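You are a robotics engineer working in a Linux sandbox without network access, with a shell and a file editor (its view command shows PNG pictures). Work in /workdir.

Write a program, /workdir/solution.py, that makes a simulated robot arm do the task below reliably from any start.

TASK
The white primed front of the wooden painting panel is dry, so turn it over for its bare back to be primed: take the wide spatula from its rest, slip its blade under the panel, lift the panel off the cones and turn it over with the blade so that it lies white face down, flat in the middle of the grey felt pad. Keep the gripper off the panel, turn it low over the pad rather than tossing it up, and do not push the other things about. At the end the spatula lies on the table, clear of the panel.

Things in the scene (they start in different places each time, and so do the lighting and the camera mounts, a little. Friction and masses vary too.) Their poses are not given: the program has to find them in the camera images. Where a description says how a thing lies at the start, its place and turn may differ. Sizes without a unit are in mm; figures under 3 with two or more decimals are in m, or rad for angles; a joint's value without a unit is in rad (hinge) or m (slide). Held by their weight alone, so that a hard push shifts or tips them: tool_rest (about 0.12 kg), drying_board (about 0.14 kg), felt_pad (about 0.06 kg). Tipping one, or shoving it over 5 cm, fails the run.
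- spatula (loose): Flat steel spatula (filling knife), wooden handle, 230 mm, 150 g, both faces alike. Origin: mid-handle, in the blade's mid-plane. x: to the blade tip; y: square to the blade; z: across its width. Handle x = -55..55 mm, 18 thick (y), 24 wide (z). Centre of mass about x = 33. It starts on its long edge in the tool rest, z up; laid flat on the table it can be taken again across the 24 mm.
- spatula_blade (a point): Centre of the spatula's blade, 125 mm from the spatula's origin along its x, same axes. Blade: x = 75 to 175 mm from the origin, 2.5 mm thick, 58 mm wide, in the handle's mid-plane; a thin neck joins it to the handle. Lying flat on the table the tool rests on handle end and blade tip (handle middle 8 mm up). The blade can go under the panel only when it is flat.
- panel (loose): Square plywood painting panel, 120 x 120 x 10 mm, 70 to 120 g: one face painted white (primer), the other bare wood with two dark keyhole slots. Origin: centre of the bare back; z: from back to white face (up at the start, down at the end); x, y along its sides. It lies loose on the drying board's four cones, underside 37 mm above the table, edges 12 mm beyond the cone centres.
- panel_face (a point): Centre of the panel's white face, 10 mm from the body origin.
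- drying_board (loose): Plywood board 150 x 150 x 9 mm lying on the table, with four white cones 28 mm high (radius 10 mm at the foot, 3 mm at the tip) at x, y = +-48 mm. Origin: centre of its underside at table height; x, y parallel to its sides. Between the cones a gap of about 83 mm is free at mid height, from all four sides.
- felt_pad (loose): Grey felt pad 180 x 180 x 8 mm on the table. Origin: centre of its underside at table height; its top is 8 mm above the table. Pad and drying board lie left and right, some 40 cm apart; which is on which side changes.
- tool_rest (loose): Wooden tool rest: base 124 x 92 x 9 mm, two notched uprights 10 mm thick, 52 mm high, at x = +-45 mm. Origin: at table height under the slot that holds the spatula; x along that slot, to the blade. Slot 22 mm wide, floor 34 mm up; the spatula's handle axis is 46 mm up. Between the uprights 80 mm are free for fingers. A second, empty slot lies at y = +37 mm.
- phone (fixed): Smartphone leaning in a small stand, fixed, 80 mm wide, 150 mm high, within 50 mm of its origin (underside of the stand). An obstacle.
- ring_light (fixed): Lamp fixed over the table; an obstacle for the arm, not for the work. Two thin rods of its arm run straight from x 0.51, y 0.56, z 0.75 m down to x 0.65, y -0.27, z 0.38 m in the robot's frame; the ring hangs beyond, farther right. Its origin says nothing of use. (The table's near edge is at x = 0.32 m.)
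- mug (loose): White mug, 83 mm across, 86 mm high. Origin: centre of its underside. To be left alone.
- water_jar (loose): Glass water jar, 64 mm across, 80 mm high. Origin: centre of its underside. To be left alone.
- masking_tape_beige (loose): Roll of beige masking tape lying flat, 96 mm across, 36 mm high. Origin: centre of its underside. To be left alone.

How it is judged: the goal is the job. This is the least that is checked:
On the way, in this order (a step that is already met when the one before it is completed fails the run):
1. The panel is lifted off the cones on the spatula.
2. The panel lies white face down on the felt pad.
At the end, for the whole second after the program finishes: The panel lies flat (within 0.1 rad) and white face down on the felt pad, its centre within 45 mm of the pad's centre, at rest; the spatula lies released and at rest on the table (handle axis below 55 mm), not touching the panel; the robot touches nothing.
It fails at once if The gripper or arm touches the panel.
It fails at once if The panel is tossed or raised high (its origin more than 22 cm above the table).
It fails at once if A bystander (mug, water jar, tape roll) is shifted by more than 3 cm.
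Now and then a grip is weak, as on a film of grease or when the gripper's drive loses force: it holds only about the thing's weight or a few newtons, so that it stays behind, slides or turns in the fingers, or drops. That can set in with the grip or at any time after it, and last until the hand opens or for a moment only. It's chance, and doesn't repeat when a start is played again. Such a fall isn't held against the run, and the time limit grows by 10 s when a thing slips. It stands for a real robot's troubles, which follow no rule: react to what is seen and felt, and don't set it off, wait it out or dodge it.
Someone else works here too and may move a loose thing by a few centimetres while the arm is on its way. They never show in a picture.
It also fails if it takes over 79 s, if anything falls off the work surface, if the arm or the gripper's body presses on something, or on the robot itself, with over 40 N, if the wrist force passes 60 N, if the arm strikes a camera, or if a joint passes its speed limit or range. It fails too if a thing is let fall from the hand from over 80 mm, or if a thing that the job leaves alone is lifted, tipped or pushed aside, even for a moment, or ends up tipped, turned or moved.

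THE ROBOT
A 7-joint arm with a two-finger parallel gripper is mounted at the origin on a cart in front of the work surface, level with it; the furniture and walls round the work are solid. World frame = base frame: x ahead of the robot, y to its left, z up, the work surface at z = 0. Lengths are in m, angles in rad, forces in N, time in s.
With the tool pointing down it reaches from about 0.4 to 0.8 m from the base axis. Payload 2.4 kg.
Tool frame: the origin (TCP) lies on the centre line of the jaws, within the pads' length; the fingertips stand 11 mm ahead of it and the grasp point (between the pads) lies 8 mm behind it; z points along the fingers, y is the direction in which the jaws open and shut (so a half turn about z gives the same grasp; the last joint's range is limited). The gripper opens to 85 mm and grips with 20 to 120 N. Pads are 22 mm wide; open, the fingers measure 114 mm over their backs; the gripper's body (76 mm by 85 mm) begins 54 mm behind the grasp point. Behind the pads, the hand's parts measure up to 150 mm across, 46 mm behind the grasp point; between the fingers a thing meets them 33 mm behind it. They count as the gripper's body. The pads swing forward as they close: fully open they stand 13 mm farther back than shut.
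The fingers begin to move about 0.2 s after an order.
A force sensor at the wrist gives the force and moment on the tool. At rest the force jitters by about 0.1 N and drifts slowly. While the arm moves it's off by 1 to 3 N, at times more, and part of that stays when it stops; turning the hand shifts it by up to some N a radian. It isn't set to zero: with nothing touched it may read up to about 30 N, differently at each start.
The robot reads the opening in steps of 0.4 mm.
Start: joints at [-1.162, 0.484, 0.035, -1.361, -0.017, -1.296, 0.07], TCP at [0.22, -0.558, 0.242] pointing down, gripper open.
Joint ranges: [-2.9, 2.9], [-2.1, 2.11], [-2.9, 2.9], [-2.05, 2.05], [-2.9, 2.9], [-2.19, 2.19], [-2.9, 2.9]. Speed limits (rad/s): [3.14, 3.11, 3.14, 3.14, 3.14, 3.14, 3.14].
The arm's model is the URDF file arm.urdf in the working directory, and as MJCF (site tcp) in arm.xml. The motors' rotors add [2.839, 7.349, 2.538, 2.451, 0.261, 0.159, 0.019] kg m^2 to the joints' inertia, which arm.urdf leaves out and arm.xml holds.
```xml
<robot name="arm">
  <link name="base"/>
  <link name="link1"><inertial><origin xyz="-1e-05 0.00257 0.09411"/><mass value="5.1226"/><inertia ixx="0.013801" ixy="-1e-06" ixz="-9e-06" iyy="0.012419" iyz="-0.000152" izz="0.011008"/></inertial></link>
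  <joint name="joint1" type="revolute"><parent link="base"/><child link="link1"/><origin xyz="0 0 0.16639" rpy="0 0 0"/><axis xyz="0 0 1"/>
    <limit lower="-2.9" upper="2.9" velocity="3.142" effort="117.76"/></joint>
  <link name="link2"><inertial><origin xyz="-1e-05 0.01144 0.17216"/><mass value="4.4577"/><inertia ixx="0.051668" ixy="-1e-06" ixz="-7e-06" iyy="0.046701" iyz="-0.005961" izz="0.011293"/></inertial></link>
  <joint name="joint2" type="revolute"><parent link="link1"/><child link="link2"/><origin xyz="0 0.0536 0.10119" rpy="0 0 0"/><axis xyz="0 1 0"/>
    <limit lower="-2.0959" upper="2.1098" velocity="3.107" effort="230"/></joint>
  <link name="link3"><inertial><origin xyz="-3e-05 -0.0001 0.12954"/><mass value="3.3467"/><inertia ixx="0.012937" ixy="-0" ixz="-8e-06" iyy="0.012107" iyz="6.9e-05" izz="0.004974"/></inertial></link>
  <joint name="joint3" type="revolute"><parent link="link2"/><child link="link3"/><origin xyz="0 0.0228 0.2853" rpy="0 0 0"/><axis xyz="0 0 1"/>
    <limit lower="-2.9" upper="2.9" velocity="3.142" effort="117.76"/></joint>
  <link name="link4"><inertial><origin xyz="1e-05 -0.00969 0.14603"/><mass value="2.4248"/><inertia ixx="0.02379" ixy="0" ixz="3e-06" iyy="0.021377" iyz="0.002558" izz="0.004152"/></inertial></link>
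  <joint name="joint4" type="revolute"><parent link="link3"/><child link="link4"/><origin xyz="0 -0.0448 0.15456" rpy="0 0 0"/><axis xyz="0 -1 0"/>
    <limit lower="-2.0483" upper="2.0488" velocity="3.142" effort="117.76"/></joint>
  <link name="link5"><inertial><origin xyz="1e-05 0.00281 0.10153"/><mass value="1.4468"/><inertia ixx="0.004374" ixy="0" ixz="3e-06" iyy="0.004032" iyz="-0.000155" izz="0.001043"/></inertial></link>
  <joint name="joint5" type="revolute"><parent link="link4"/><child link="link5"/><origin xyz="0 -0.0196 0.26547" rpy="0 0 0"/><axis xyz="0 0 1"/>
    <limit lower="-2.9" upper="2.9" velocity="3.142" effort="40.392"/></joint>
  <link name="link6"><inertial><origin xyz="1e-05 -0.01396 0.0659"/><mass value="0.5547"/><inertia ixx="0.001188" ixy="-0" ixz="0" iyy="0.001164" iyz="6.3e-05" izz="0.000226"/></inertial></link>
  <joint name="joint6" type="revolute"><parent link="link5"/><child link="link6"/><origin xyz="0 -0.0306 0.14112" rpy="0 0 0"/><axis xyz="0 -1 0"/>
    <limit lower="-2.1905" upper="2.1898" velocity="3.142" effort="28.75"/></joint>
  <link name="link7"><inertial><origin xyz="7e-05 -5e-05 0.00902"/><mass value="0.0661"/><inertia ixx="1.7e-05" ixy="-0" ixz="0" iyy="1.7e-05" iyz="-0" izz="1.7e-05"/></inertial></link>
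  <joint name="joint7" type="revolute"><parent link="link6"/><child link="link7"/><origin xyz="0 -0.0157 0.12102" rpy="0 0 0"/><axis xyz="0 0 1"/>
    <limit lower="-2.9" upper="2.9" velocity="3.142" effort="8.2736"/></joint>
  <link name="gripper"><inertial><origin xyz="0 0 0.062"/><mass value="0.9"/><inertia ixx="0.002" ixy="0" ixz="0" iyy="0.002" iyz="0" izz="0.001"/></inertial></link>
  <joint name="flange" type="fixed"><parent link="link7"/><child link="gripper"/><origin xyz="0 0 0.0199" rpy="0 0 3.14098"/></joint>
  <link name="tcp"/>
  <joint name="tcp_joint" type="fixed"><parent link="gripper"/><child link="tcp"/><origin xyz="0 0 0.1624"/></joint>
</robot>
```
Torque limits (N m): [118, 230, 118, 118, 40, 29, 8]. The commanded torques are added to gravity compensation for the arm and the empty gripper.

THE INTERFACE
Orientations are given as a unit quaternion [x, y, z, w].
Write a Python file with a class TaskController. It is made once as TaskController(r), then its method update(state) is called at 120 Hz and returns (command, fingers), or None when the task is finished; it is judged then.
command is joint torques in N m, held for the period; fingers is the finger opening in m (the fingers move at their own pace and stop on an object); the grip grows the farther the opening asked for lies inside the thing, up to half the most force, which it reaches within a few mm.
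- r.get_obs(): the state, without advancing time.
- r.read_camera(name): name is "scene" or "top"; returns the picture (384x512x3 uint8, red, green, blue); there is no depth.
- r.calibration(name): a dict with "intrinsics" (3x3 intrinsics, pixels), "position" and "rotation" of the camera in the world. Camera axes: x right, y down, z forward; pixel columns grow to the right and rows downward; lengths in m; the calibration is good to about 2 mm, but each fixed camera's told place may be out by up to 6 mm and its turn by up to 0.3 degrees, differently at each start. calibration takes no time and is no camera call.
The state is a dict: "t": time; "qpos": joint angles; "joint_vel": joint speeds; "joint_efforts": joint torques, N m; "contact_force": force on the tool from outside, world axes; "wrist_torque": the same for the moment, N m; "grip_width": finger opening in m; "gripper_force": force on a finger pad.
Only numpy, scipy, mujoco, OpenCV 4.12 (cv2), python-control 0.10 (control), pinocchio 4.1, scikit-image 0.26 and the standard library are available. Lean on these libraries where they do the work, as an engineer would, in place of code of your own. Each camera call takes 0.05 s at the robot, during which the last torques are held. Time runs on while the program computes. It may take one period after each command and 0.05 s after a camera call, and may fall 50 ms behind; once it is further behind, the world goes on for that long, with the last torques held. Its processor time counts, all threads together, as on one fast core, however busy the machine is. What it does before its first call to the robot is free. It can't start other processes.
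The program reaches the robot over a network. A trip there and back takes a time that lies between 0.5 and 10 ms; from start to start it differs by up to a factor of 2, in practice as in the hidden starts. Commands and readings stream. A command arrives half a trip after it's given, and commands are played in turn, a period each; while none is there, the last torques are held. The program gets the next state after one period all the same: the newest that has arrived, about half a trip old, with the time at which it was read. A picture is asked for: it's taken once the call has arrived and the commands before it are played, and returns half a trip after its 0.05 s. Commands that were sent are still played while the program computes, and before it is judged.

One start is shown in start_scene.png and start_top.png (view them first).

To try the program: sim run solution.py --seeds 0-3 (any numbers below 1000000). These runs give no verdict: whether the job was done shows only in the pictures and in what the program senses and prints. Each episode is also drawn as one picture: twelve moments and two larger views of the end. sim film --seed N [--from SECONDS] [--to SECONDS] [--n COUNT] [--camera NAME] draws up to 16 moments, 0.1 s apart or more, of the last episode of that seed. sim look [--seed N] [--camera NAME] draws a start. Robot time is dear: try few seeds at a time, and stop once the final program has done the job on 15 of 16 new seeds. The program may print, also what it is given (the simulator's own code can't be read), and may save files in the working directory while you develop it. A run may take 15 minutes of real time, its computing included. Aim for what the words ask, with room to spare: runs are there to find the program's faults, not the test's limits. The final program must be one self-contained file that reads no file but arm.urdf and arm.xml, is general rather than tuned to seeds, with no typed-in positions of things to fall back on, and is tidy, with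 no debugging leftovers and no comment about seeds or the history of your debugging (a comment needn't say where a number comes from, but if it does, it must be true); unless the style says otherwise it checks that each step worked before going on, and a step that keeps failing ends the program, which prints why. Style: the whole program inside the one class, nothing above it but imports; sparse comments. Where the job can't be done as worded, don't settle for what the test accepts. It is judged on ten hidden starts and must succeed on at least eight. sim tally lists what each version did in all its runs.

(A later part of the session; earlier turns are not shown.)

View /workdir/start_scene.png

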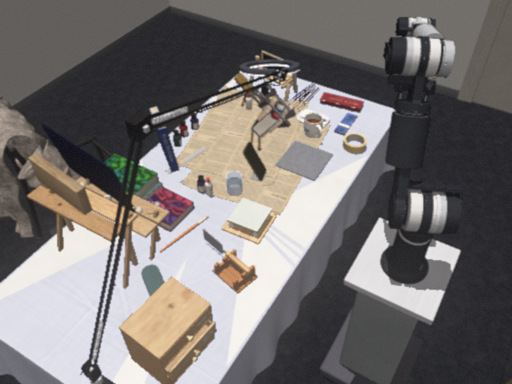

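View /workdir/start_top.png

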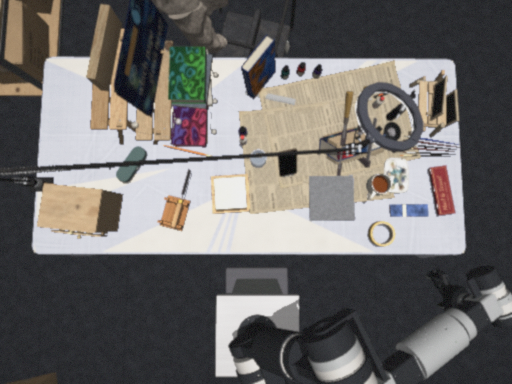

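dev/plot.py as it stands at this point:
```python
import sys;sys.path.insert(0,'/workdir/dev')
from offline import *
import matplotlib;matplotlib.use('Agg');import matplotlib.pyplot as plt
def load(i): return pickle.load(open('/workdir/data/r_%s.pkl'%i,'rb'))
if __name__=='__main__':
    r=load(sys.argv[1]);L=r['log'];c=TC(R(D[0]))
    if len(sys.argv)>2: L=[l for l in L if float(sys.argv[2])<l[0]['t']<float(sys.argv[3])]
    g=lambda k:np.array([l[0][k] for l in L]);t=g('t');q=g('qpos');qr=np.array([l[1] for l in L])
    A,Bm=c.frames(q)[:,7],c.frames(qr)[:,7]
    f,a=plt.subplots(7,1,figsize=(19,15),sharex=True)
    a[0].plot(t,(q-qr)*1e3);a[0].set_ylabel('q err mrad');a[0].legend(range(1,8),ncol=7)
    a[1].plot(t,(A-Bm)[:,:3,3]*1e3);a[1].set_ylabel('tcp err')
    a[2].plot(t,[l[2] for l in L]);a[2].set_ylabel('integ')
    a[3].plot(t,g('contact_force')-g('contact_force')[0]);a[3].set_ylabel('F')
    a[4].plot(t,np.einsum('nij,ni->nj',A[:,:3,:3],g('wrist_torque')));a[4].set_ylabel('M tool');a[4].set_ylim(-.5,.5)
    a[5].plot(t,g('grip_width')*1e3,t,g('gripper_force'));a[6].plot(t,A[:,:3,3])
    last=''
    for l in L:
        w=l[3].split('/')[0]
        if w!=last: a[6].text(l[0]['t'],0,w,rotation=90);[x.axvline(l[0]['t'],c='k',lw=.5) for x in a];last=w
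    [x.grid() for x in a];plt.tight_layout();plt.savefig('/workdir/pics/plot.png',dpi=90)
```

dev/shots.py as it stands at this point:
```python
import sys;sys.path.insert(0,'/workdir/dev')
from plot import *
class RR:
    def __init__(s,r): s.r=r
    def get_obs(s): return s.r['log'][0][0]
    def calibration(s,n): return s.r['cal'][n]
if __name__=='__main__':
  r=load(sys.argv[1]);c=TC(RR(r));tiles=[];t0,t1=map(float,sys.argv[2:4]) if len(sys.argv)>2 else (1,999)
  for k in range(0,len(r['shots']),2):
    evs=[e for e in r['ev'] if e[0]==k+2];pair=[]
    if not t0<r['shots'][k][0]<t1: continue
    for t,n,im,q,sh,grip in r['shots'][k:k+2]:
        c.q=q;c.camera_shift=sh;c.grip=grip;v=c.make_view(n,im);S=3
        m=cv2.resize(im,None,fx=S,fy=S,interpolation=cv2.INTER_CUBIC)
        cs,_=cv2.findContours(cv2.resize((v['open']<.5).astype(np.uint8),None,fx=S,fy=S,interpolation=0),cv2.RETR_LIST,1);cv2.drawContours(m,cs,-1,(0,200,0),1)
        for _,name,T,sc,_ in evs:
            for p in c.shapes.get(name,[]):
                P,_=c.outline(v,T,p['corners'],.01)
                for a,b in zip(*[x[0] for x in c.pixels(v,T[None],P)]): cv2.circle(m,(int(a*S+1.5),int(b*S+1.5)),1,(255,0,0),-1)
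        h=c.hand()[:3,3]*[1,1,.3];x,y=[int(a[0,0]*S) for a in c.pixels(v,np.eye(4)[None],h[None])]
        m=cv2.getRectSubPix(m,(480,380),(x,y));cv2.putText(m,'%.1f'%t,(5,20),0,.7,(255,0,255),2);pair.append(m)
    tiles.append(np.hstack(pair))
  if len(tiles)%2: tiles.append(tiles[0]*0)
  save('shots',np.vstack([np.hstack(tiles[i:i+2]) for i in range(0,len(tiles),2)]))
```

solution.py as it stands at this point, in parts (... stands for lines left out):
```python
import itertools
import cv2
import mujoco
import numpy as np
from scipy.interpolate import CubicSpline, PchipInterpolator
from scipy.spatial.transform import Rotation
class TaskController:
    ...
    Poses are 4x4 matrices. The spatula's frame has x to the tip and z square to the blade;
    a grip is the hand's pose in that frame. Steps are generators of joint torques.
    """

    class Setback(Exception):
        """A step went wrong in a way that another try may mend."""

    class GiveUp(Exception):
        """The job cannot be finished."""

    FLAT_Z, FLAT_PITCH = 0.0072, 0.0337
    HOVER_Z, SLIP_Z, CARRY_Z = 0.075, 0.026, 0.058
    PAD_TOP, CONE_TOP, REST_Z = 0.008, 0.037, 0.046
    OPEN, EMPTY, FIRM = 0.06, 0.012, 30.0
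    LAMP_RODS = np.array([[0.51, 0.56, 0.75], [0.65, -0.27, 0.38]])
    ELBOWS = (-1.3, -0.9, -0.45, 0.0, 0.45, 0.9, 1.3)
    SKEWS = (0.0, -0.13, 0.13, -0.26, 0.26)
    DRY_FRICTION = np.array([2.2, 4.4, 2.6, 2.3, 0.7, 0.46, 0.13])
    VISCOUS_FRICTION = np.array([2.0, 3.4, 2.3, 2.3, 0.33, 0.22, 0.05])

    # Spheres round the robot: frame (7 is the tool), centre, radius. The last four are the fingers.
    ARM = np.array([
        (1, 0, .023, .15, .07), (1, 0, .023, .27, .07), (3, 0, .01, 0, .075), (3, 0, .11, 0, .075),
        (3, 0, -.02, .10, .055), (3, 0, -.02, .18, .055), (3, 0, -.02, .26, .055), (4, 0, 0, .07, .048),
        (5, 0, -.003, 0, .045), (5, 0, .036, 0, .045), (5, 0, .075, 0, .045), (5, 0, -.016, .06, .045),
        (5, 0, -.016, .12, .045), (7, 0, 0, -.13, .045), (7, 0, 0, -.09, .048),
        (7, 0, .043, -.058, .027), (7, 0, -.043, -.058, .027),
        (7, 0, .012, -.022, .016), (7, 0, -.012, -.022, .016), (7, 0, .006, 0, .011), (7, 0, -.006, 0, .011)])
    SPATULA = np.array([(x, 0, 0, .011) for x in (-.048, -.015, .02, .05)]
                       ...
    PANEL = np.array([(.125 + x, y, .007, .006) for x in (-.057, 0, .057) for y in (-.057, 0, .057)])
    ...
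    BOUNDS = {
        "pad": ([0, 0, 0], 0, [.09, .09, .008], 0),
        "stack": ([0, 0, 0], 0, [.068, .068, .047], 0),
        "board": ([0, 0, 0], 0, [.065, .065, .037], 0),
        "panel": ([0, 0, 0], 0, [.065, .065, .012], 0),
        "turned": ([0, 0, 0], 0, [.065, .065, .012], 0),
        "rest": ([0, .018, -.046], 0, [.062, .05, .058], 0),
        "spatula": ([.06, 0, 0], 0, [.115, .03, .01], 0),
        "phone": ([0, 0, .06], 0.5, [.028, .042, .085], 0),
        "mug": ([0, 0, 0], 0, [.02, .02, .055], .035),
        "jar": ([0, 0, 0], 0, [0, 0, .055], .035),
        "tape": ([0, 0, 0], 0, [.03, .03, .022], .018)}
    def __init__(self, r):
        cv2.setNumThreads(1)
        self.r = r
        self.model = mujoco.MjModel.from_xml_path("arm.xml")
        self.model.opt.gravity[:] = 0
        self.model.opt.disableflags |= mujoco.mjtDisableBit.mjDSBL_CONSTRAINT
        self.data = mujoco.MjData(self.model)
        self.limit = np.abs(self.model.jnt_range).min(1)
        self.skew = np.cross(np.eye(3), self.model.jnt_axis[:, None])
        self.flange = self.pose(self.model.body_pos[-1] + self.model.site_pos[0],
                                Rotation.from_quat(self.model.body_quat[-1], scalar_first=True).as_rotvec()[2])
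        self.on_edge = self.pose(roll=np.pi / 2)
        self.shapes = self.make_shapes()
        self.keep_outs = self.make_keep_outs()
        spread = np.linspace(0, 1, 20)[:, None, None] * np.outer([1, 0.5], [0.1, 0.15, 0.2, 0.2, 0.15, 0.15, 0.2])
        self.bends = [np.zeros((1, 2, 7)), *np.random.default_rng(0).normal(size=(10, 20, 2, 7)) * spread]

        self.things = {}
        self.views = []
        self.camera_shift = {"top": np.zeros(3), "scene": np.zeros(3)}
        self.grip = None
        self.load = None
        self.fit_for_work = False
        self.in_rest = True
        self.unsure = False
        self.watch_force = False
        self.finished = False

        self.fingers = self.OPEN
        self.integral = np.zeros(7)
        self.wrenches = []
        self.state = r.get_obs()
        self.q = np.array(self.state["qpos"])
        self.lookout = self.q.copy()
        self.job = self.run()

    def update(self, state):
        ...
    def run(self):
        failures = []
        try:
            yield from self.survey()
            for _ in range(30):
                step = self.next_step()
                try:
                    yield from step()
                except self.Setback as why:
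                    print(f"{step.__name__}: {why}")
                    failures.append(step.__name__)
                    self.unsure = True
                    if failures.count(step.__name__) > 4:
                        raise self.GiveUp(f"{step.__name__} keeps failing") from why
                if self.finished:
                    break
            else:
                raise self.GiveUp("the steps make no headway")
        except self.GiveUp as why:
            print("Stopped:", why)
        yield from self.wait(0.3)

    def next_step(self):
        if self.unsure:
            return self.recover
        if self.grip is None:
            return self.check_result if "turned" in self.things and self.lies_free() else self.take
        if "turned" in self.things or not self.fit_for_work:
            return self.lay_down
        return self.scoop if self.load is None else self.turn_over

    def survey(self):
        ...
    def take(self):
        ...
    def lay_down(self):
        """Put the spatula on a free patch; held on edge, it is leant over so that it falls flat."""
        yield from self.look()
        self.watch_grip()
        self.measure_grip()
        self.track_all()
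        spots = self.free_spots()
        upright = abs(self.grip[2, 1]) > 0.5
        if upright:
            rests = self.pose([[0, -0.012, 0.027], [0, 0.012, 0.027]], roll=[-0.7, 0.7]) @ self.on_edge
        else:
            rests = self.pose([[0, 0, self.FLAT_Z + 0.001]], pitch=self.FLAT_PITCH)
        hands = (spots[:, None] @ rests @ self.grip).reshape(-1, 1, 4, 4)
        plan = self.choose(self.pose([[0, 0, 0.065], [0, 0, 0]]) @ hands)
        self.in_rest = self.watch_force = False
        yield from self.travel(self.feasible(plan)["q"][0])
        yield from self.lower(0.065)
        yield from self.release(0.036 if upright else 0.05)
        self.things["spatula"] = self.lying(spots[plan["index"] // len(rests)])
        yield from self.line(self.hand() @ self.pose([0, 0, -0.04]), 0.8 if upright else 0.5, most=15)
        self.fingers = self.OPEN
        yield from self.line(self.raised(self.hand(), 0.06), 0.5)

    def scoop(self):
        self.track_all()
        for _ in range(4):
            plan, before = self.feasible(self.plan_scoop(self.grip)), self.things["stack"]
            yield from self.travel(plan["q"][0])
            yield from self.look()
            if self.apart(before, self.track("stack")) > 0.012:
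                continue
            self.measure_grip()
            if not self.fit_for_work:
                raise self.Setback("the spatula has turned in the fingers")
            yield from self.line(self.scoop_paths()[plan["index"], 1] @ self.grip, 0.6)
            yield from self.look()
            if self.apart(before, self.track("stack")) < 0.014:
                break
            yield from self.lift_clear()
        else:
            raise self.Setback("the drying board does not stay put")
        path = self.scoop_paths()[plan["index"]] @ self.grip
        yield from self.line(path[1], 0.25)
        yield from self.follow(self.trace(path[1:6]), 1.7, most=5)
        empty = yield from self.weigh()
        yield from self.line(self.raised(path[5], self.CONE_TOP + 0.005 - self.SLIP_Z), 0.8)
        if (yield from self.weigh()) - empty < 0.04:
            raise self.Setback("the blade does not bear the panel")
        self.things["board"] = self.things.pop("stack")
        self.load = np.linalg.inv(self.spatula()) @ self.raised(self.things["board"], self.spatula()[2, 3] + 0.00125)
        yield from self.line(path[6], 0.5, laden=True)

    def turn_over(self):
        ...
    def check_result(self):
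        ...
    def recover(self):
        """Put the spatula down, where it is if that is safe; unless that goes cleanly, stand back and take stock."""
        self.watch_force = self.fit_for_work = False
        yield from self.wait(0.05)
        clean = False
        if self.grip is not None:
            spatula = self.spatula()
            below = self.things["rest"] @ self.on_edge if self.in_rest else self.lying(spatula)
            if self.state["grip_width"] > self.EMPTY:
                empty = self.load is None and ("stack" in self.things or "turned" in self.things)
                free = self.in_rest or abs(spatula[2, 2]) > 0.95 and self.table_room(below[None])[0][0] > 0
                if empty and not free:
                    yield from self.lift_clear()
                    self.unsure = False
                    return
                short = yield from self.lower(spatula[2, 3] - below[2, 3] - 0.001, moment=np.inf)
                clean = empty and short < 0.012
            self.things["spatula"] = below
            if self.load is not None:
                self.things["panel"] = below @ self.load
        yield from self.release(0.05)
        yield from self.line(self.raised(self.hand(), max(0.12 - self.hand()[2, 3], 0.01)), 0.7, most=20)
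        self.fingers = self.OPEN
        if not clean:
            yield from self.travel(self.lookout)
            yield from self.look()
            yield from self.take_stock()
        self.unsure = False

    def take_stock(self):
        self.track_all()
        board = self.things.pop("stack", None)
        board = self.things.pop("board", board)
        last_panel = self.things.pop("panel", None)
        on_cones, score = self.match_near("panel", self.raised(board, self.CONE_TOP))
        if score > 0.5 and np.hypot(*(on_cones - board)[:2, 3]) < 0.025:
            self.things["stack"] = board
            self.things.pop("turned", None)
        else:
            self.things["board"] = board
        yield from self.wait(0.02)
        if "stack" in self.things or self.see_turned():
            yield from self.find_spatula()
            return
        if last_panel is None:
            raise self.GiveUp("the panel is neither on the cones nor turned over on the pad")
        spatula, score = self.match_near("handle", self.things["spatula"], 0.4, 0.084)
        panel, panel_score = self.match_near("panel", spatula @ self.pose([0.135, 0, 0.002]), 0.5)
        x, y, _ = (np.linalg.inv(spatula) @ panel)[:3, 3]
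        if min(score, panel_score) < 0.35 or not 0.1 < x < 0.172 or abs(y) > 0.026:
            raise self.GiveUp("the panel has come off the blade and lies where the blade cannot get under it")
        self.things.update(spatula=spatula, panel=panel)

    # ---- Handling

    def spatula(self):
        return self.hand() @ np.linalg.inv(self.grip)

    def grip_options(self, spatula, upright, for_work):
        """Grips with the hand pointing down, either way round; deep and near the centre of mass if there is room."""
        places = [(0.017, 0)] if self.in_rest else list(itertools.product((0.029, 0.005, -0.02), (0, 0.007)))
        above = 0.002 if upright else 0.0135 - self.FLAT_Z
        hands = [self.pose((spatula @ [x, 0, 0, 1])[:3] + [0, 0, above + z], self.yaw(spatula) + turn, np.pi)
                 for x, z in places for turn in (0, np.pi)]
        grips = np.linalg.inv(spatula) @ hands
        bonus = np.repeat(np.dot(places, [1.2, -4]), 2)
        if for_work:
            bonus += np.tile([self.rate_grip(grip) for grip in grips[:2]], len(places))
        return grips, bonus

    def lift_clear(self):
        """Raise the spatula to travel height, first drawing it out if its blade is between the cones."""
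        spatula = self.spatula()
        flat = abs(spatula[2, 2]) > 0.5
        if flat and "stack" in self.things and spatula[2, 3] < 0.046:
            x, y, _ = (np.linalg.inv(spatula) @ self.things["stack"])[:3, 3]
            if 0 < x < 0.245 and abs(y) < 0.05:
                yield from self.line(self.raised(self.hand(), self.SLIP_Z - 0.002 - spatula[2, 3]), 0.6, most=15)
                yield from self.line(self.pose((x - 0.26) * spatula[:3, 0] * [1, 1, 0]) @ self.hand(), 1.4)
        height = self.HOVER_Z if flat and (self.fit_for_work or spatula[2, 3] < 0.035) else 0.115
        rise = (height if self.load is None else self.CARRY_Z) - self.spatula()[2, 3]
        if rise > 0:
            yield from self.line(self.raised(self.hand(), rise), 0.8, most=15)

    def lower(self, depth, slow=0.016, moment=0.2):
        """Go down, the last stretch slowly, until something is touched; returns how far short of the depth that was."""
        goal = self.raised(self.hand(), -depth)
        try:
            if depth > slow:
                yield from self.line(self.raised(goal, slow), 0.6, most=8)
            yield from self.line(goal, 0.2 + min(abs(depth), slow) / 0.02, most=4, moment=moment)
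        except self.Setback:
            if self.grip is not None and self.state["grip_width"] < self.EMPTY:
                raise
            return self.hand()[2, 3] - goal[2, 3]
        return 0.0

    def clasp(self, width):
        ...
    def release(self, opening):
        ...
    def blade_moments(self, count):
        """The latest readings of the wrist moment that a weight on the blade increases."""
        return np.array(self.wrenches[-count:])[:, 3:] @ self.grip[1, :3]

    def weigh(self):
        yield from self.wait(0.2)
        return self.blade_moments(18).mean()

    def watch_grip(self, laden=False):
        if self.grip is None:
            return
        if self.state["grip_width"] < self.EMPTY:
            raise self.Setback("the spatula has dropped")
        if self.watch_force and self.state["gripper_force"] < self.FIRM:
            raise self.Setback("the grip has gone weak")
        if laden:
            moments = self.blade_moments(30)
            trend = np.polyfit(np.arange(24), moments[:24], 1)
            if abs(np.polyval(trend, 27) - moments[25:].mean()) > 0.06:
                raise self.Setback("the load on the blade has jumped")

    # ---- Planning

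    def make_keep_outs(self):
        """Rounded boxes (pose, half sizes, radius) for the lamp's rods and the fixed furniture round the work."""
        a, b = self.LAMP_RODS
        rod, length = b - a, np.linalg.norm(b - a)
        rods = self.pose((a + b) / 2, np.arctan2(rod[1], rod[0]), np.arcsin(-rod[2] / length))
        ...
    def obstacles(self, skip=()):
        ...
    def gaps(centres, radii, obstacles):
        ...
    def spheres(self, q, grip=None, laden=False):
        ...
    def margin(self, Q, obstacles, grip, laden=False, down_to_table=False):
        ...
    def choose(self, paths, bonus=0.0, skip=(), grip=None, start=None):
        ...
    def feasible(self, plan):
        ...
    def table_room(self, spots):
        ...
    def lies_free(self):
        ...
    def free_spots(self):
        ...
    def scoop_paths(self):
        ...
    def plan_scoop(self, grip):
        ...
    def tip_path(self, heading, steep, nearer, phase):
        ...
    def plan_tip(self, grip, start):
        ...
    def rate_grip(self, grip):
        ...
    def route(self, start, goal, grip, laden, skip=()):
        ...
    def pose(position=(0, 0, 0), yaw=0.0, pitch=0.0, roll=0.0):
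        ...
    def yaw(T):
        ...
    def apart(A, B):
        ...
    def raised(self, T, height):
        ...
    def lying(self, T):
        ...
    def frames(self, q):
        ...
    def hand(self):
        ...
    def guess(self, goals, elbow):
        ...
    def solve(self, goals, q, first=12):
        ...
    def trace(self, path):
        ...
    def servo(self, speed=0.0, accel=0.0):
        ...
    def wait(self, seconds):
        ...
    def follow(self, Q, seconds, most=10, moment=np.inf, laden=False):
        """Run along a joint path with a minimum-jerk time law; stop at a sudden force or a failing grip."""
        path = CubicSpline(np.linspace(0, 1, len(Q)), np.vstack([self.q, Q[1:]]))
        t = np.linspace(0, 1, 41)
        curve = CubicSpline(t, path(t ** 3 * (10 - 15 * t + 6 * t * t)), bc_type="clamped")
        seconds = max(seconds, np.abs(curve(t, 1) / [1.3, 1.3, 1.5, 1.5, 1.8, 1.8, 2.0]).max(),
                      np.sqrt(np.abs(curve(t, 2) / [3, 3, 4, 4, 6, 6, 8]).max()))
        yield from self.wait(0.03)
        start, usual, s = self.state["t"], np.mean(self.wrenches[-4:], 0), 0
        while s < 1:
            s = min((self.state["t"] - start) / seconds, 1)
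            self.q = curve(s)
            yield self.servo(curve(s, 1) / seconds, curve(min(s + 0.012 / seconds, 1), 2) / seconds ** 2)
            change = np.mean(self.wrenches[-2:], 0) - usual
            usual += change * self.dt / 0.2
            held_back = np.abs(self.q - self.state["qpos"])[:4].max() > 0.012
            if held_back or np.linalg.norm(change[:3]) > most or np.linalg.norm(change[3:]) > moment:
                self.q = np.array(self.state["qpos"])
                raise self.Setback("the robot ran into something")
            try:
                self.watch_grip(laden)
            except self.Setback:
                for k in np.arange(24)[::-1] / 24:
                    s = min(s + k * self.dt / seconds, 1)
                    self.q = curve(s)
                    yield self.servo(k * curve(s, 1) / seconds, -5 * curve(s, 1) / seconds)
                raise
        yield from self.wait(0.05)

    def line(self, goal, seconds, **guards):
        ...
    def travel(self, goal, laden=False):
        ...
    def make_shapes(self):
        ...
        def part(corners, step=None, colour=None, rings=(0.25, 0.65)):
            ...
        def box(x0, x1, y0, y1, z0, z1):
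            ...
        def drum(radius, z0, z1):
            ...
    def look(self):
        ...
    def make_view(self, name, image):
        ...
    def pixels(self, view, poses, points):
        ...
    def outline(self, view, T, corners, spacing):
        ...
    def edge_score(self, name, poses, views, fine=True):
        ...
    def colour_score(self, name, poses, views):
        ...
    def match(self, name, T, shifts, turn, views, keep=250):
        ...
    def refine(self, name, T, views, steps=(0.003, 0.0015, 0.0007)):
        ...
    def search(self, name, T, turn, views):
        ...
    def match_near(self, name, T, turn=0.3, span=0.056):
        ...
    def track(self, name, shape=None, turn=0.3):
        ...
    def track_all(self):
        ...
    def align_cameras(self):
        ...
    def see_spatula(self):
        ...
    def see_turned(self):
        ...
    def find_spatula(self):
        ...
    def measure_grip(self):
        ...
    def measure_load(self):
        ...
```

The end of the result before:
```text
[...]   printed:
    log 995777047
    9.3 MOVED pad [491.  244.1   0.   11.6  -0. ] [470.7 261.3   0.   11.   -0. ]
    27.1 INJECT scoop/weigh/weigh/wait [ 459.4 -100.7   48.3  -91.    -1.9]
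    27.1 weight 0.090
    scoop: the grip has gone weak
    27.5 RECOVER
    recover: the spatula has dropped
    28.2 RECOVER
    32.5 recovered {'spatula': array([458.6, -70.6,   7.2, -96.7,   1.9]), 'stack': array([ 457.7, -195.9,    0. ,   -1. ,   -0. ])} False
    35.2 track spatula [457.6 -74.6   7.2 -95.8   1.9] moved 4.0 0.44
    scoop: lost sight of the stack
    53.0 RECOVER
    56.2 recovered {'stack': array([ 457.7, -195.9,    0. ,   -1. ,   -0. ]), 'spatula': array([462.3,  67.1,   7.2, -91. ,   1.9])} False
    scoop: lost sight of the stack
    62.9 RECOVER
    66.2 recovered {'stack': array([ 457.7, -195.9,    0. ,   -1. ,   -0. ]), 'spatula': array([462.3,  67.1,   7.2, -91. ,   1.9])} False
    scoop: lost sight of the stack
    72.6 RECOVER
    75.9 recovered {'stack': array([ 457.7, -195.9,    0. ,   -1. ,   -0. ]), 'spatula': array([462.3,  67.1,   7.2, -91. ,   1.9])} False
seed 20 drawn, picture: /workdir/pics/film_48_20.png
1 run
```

```bash
cd /workdir; sim film --seed 20 --from 26.8 --to 44 --n 16; sim film --seed 12 --from 10.2 --to 11.7 --n 8; ls data | tail -3
```

View /workdir/pics/film_48_20.png

```text
picture: /workdir/pics/part_3_20.png
picture: /workdir/pics/part_4_12.png
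r_835716.pkl
r_835734258.pkl
r_954787437.pkl
```

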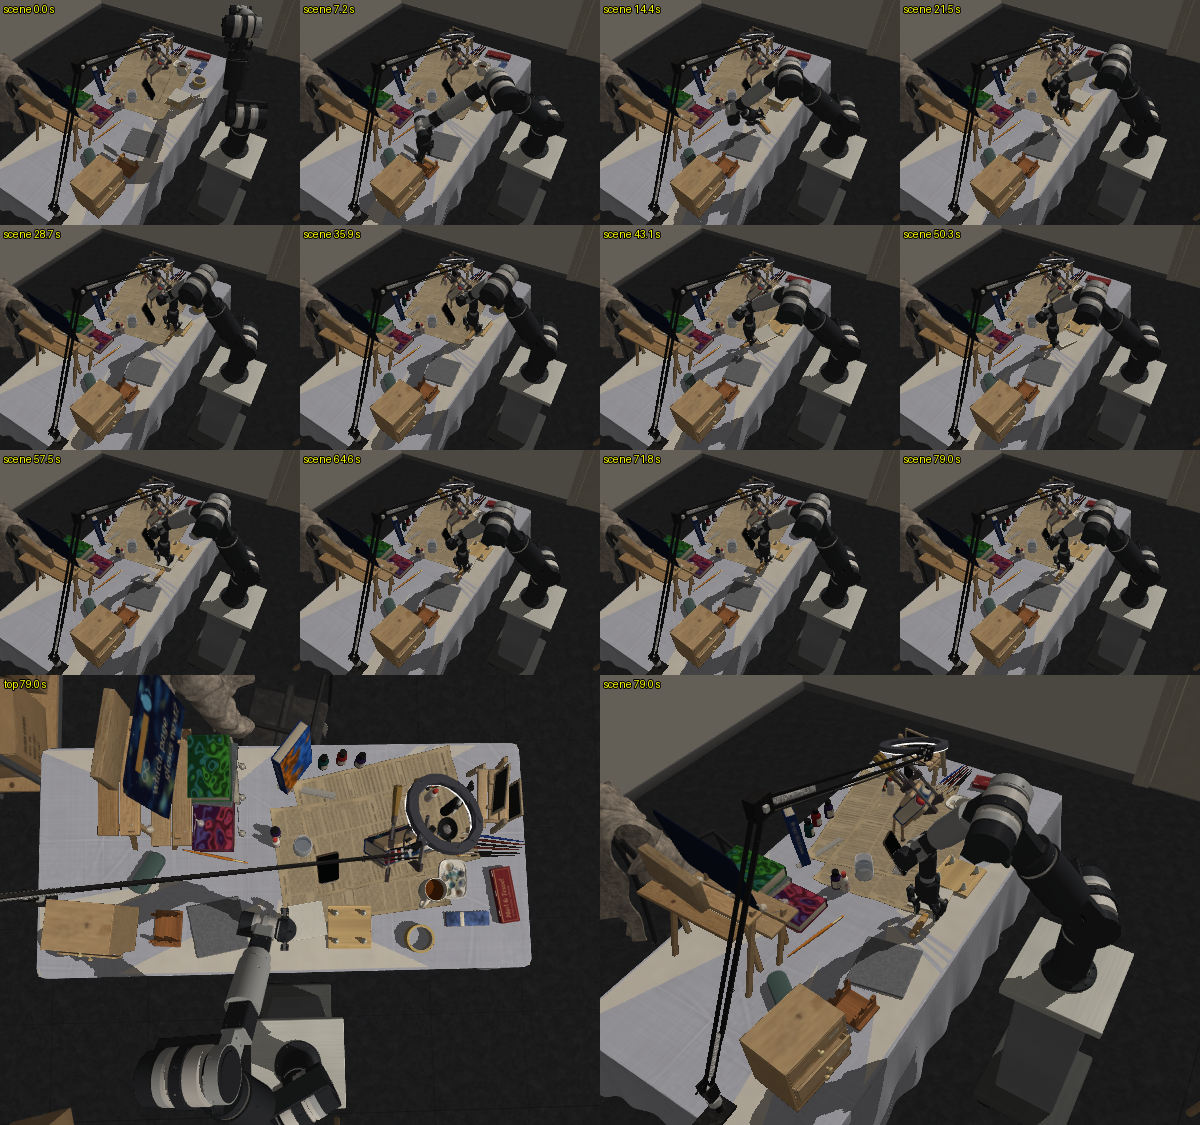

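```bash
cd /workdir; sim film --seed 20 --from 31.9 --to 42.4 --n 16 --camera scene;  sim film --seed 20 --from 32 --to 32.2 --n 2; ls pics | grep part; python -c "
import cv2
a=cv2.imread('pics/part_5_20.png');print(a.shape)
import numpy as np
T=[cv2.resize(a[225*i+75:225*i+135,300*j+140:300*j+220],None,fx=5.5,fy=5.5,interpolation=cv2.INTER_CUBIC) for i in range(4) for j in range(4)]
cv2.imwrite('pics/z0.png',np.vstack([np.hstack(T[4*i:4*i+4]) for i in range(4)]))"
```

View /workdir/pics/z0.png

```text
picture: /workdir/pics/part_5_20.png
picture: /workdir/pics/part_6_20.png
part_0_5.png
part_1_10.png
part_2_10.png
part_3_20.png
part_4_12.png
part_5_20.png
part_6_20.png
(900, 1200, 3)
```

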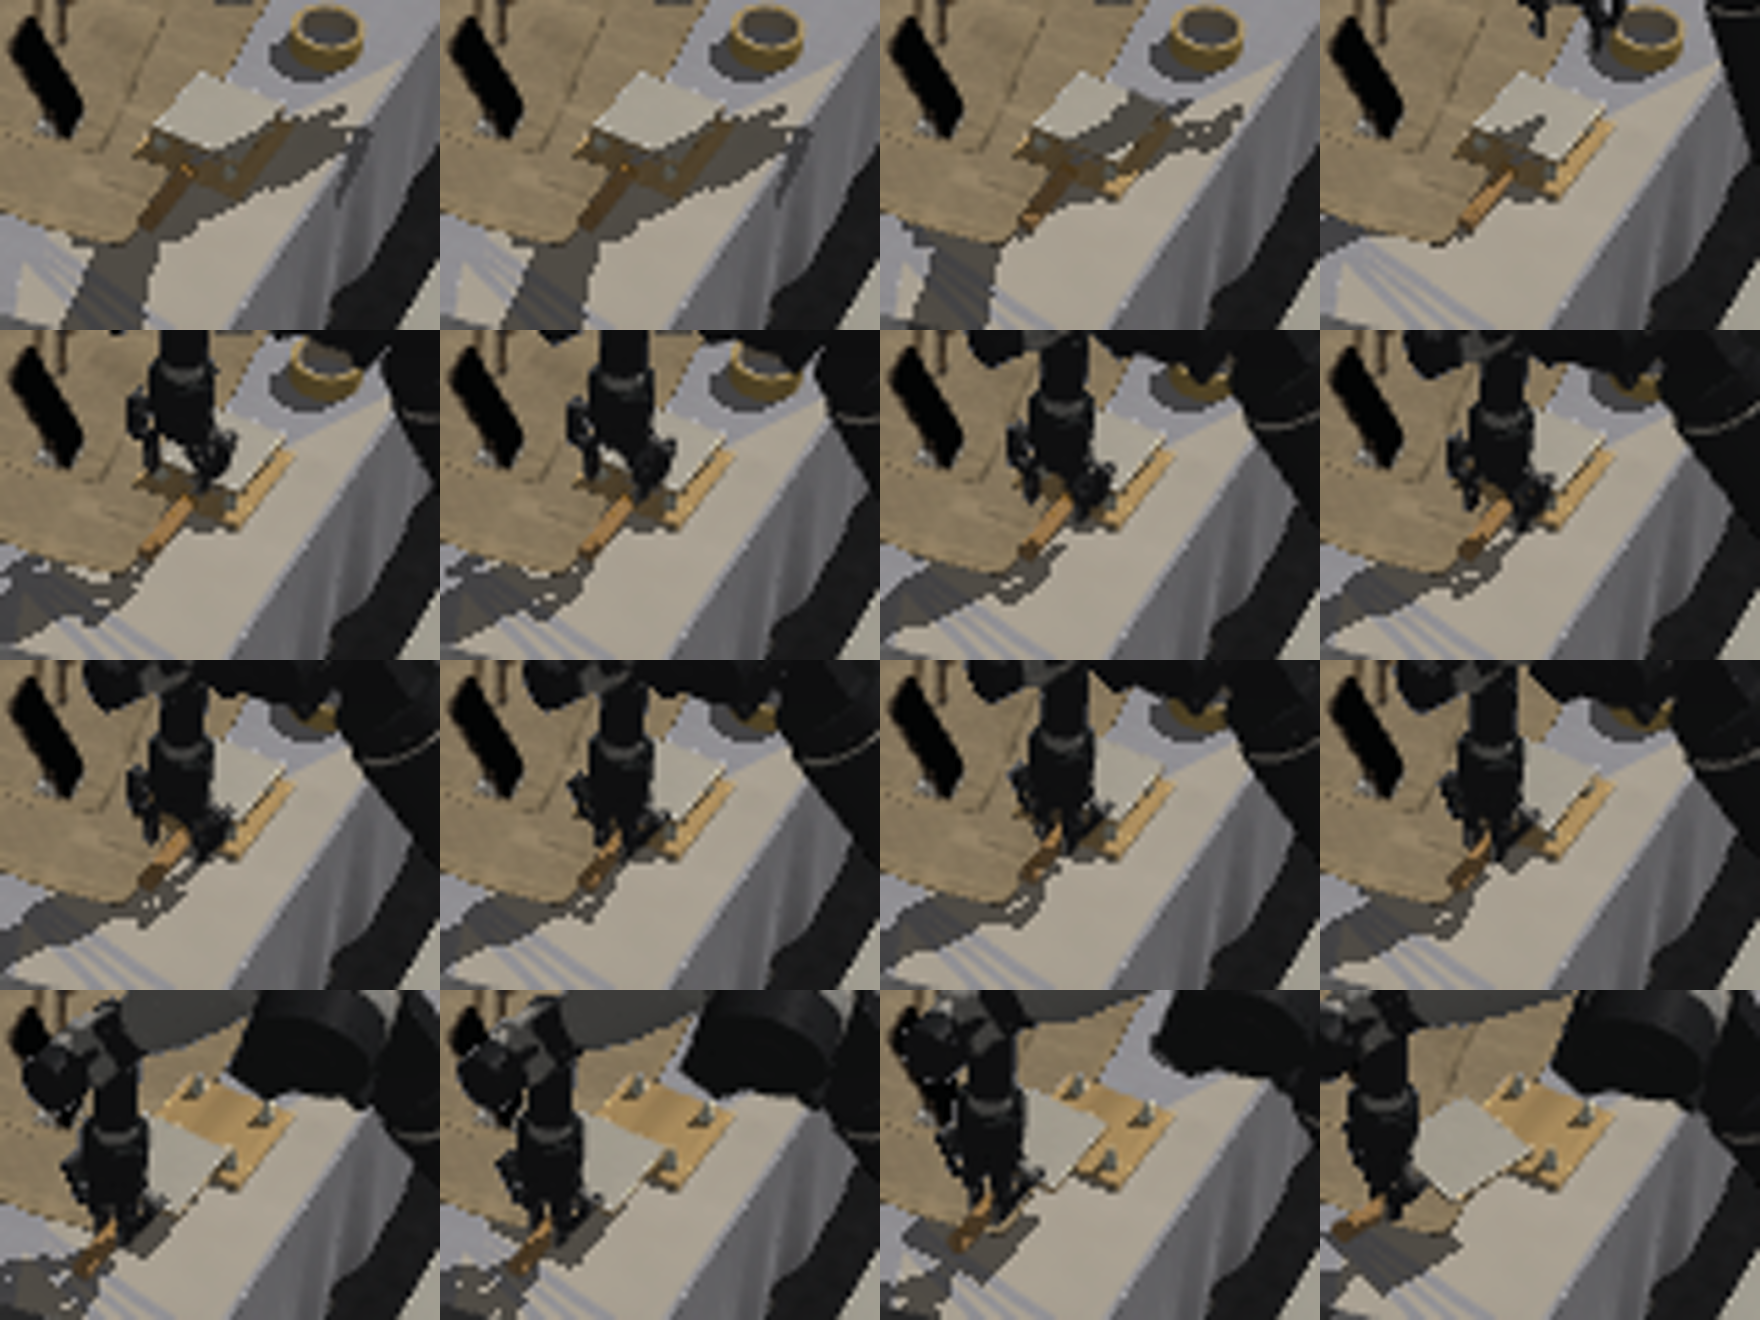

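```bash
cd /workdir; python - <<'E'
s=open('solution.py').read()
def rep(a,b):
    global s
    assert s.count(a)==1,a
    s=s.replace(a,b)
def block(a,b,new):
    global s
    i=s.index(a);j=s.index(b,i);s=s[:i]+new+s[j:]
block('        start, usual, s = self.state["t"]',"        yield from self.wait(0.05)\n\n    def line",'''        usual, s, pace, slip = np.mean(self.wrenches[-4:], 0), 0, 1, None
        while s < 1 and pace > 0:
            s = min(s + pace * self.dt / seconds, 1)
            self.q = curve(s)
            speed, accel = curve(s, 1) / seconds, curve(min(s + 0.012 / seconds, 1), 2) / seconds ** 2
            yield self.servo(pace * speed, -5 * speed if slip else accel)
            change = np.mean(self.wrenches[-2:], 0) - usual
            usual += change * self.dt / 0.2
            held_back = np.abs(self.q - self.state["qpos"])[:4].max() > 0.012
            if held_back or np.linalg.norm(change[:3]) > most or np.linalg.norm(change[3:]) > moment:
                self.q = np.array(self.state["qpos"])
                raise self.Setback("the robot ran into something")
            slip = slip or self.grip_trouble(laden)
            pace -= 5 * self.dt if slip else 0
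        if slip:
            raise slip
''')
block("    def watch_grip","    # ---- Planning",'''    def grip_trouble(self, laden=False):
        if self.grip is None:
            return None
        if not self.holding():
            return self.Slip("the spatula has dropped")
        if self.watch_force and self.state["gripper_force"] < self.FIRM:
            return self.Slip("the grip has gone weak")
        if laden:
            moments = self.blade_moments(30)
            trend = np.polyfit(np.arange(24), moments[:24], 1)
            if abs(np.polyval(trend, 27) - moments[25:].mean()) > 0.06:
                return self.Slip("the load on the blade has jumped")
        return None

''')
rep('''        self.watch_grip()
''','''        if slip := self.grip_trouble():
            raise slip
''')
rep('''    class GiveUp''','''    class Slip(Setback):
        """The grip has failed."""

    class GiveUp''')
rep('''    def grip_options''','''    def holding(self):
        return self.state["grip_width"] > 0.012

    def grip_options''')
rep("    OPEN, EMPTY, FIRM = 0.06, 0.012, 30.0\n","    OPEN, FIRM = 0.06, 30.0\n")
rep('''self.state["grip_width"] > self.EMPTY''',"self.holding()")
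rep('''self.state["grip_width"] < self.EMPTY''',"not self.holding()")
rep("        self.unsure = False\n        self.watch_force = False","        self.trouble = None\n        self.watch_force = False")
rep("self.unsure = True","self.trouble = why")
rep("if self.unsure:","if self.trouble:")
s=s.replace("self.unsure = False","self.trouble = None")
rep("clean = empty and short < 0.012","clean = empty and short < 0.012 and isinstance(self.trouble, self.Slip)")
rep('''raise self.Setback("the spatula has turned in the fingers")''','''raise self.Slip("the spatula has turned in the fingers")''')
rep('''                yield from self.line(self.raised(self.hand(), self.SLIP_Z - 0.002 - spatula[2, 3]), 0.6, most=15)
''','''                if spatula[2, 3] > self.SLIP_Z + 0.002:
                    yield from self.lower(spatula[2, 3] - self.SLIP_Z)
                elif spatula[2, 3] < 0.02:
                    tail_up = self.pose([0.15, 0, 0], pitch=0.045) @ self.pose([-0.15, 0, 0])
                    yield from self.line(spatula @ tail_up @ self.grip, 0.5)
''')
rep('''        last_panel = self.things.pop("panel", None)
''','''        self.things.pop("panel", None)
''')
rep('''        if last_panel is None:
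            raise self.GiveUp("the panel is neither on the cones nor turned over on the pad")
''','')
rep("the panel has come off the blade and lies where the blade cannot get under it","the panel is off the cones and the blade, where the blade cannot get under it")
open('solution.py','w').write(s)
E
cd dev; python plot.py 705695797 21 44;python shots.py 705695797 17 50
```

View /workdir/pics/plot.png

View /workdir/pics/shots.png

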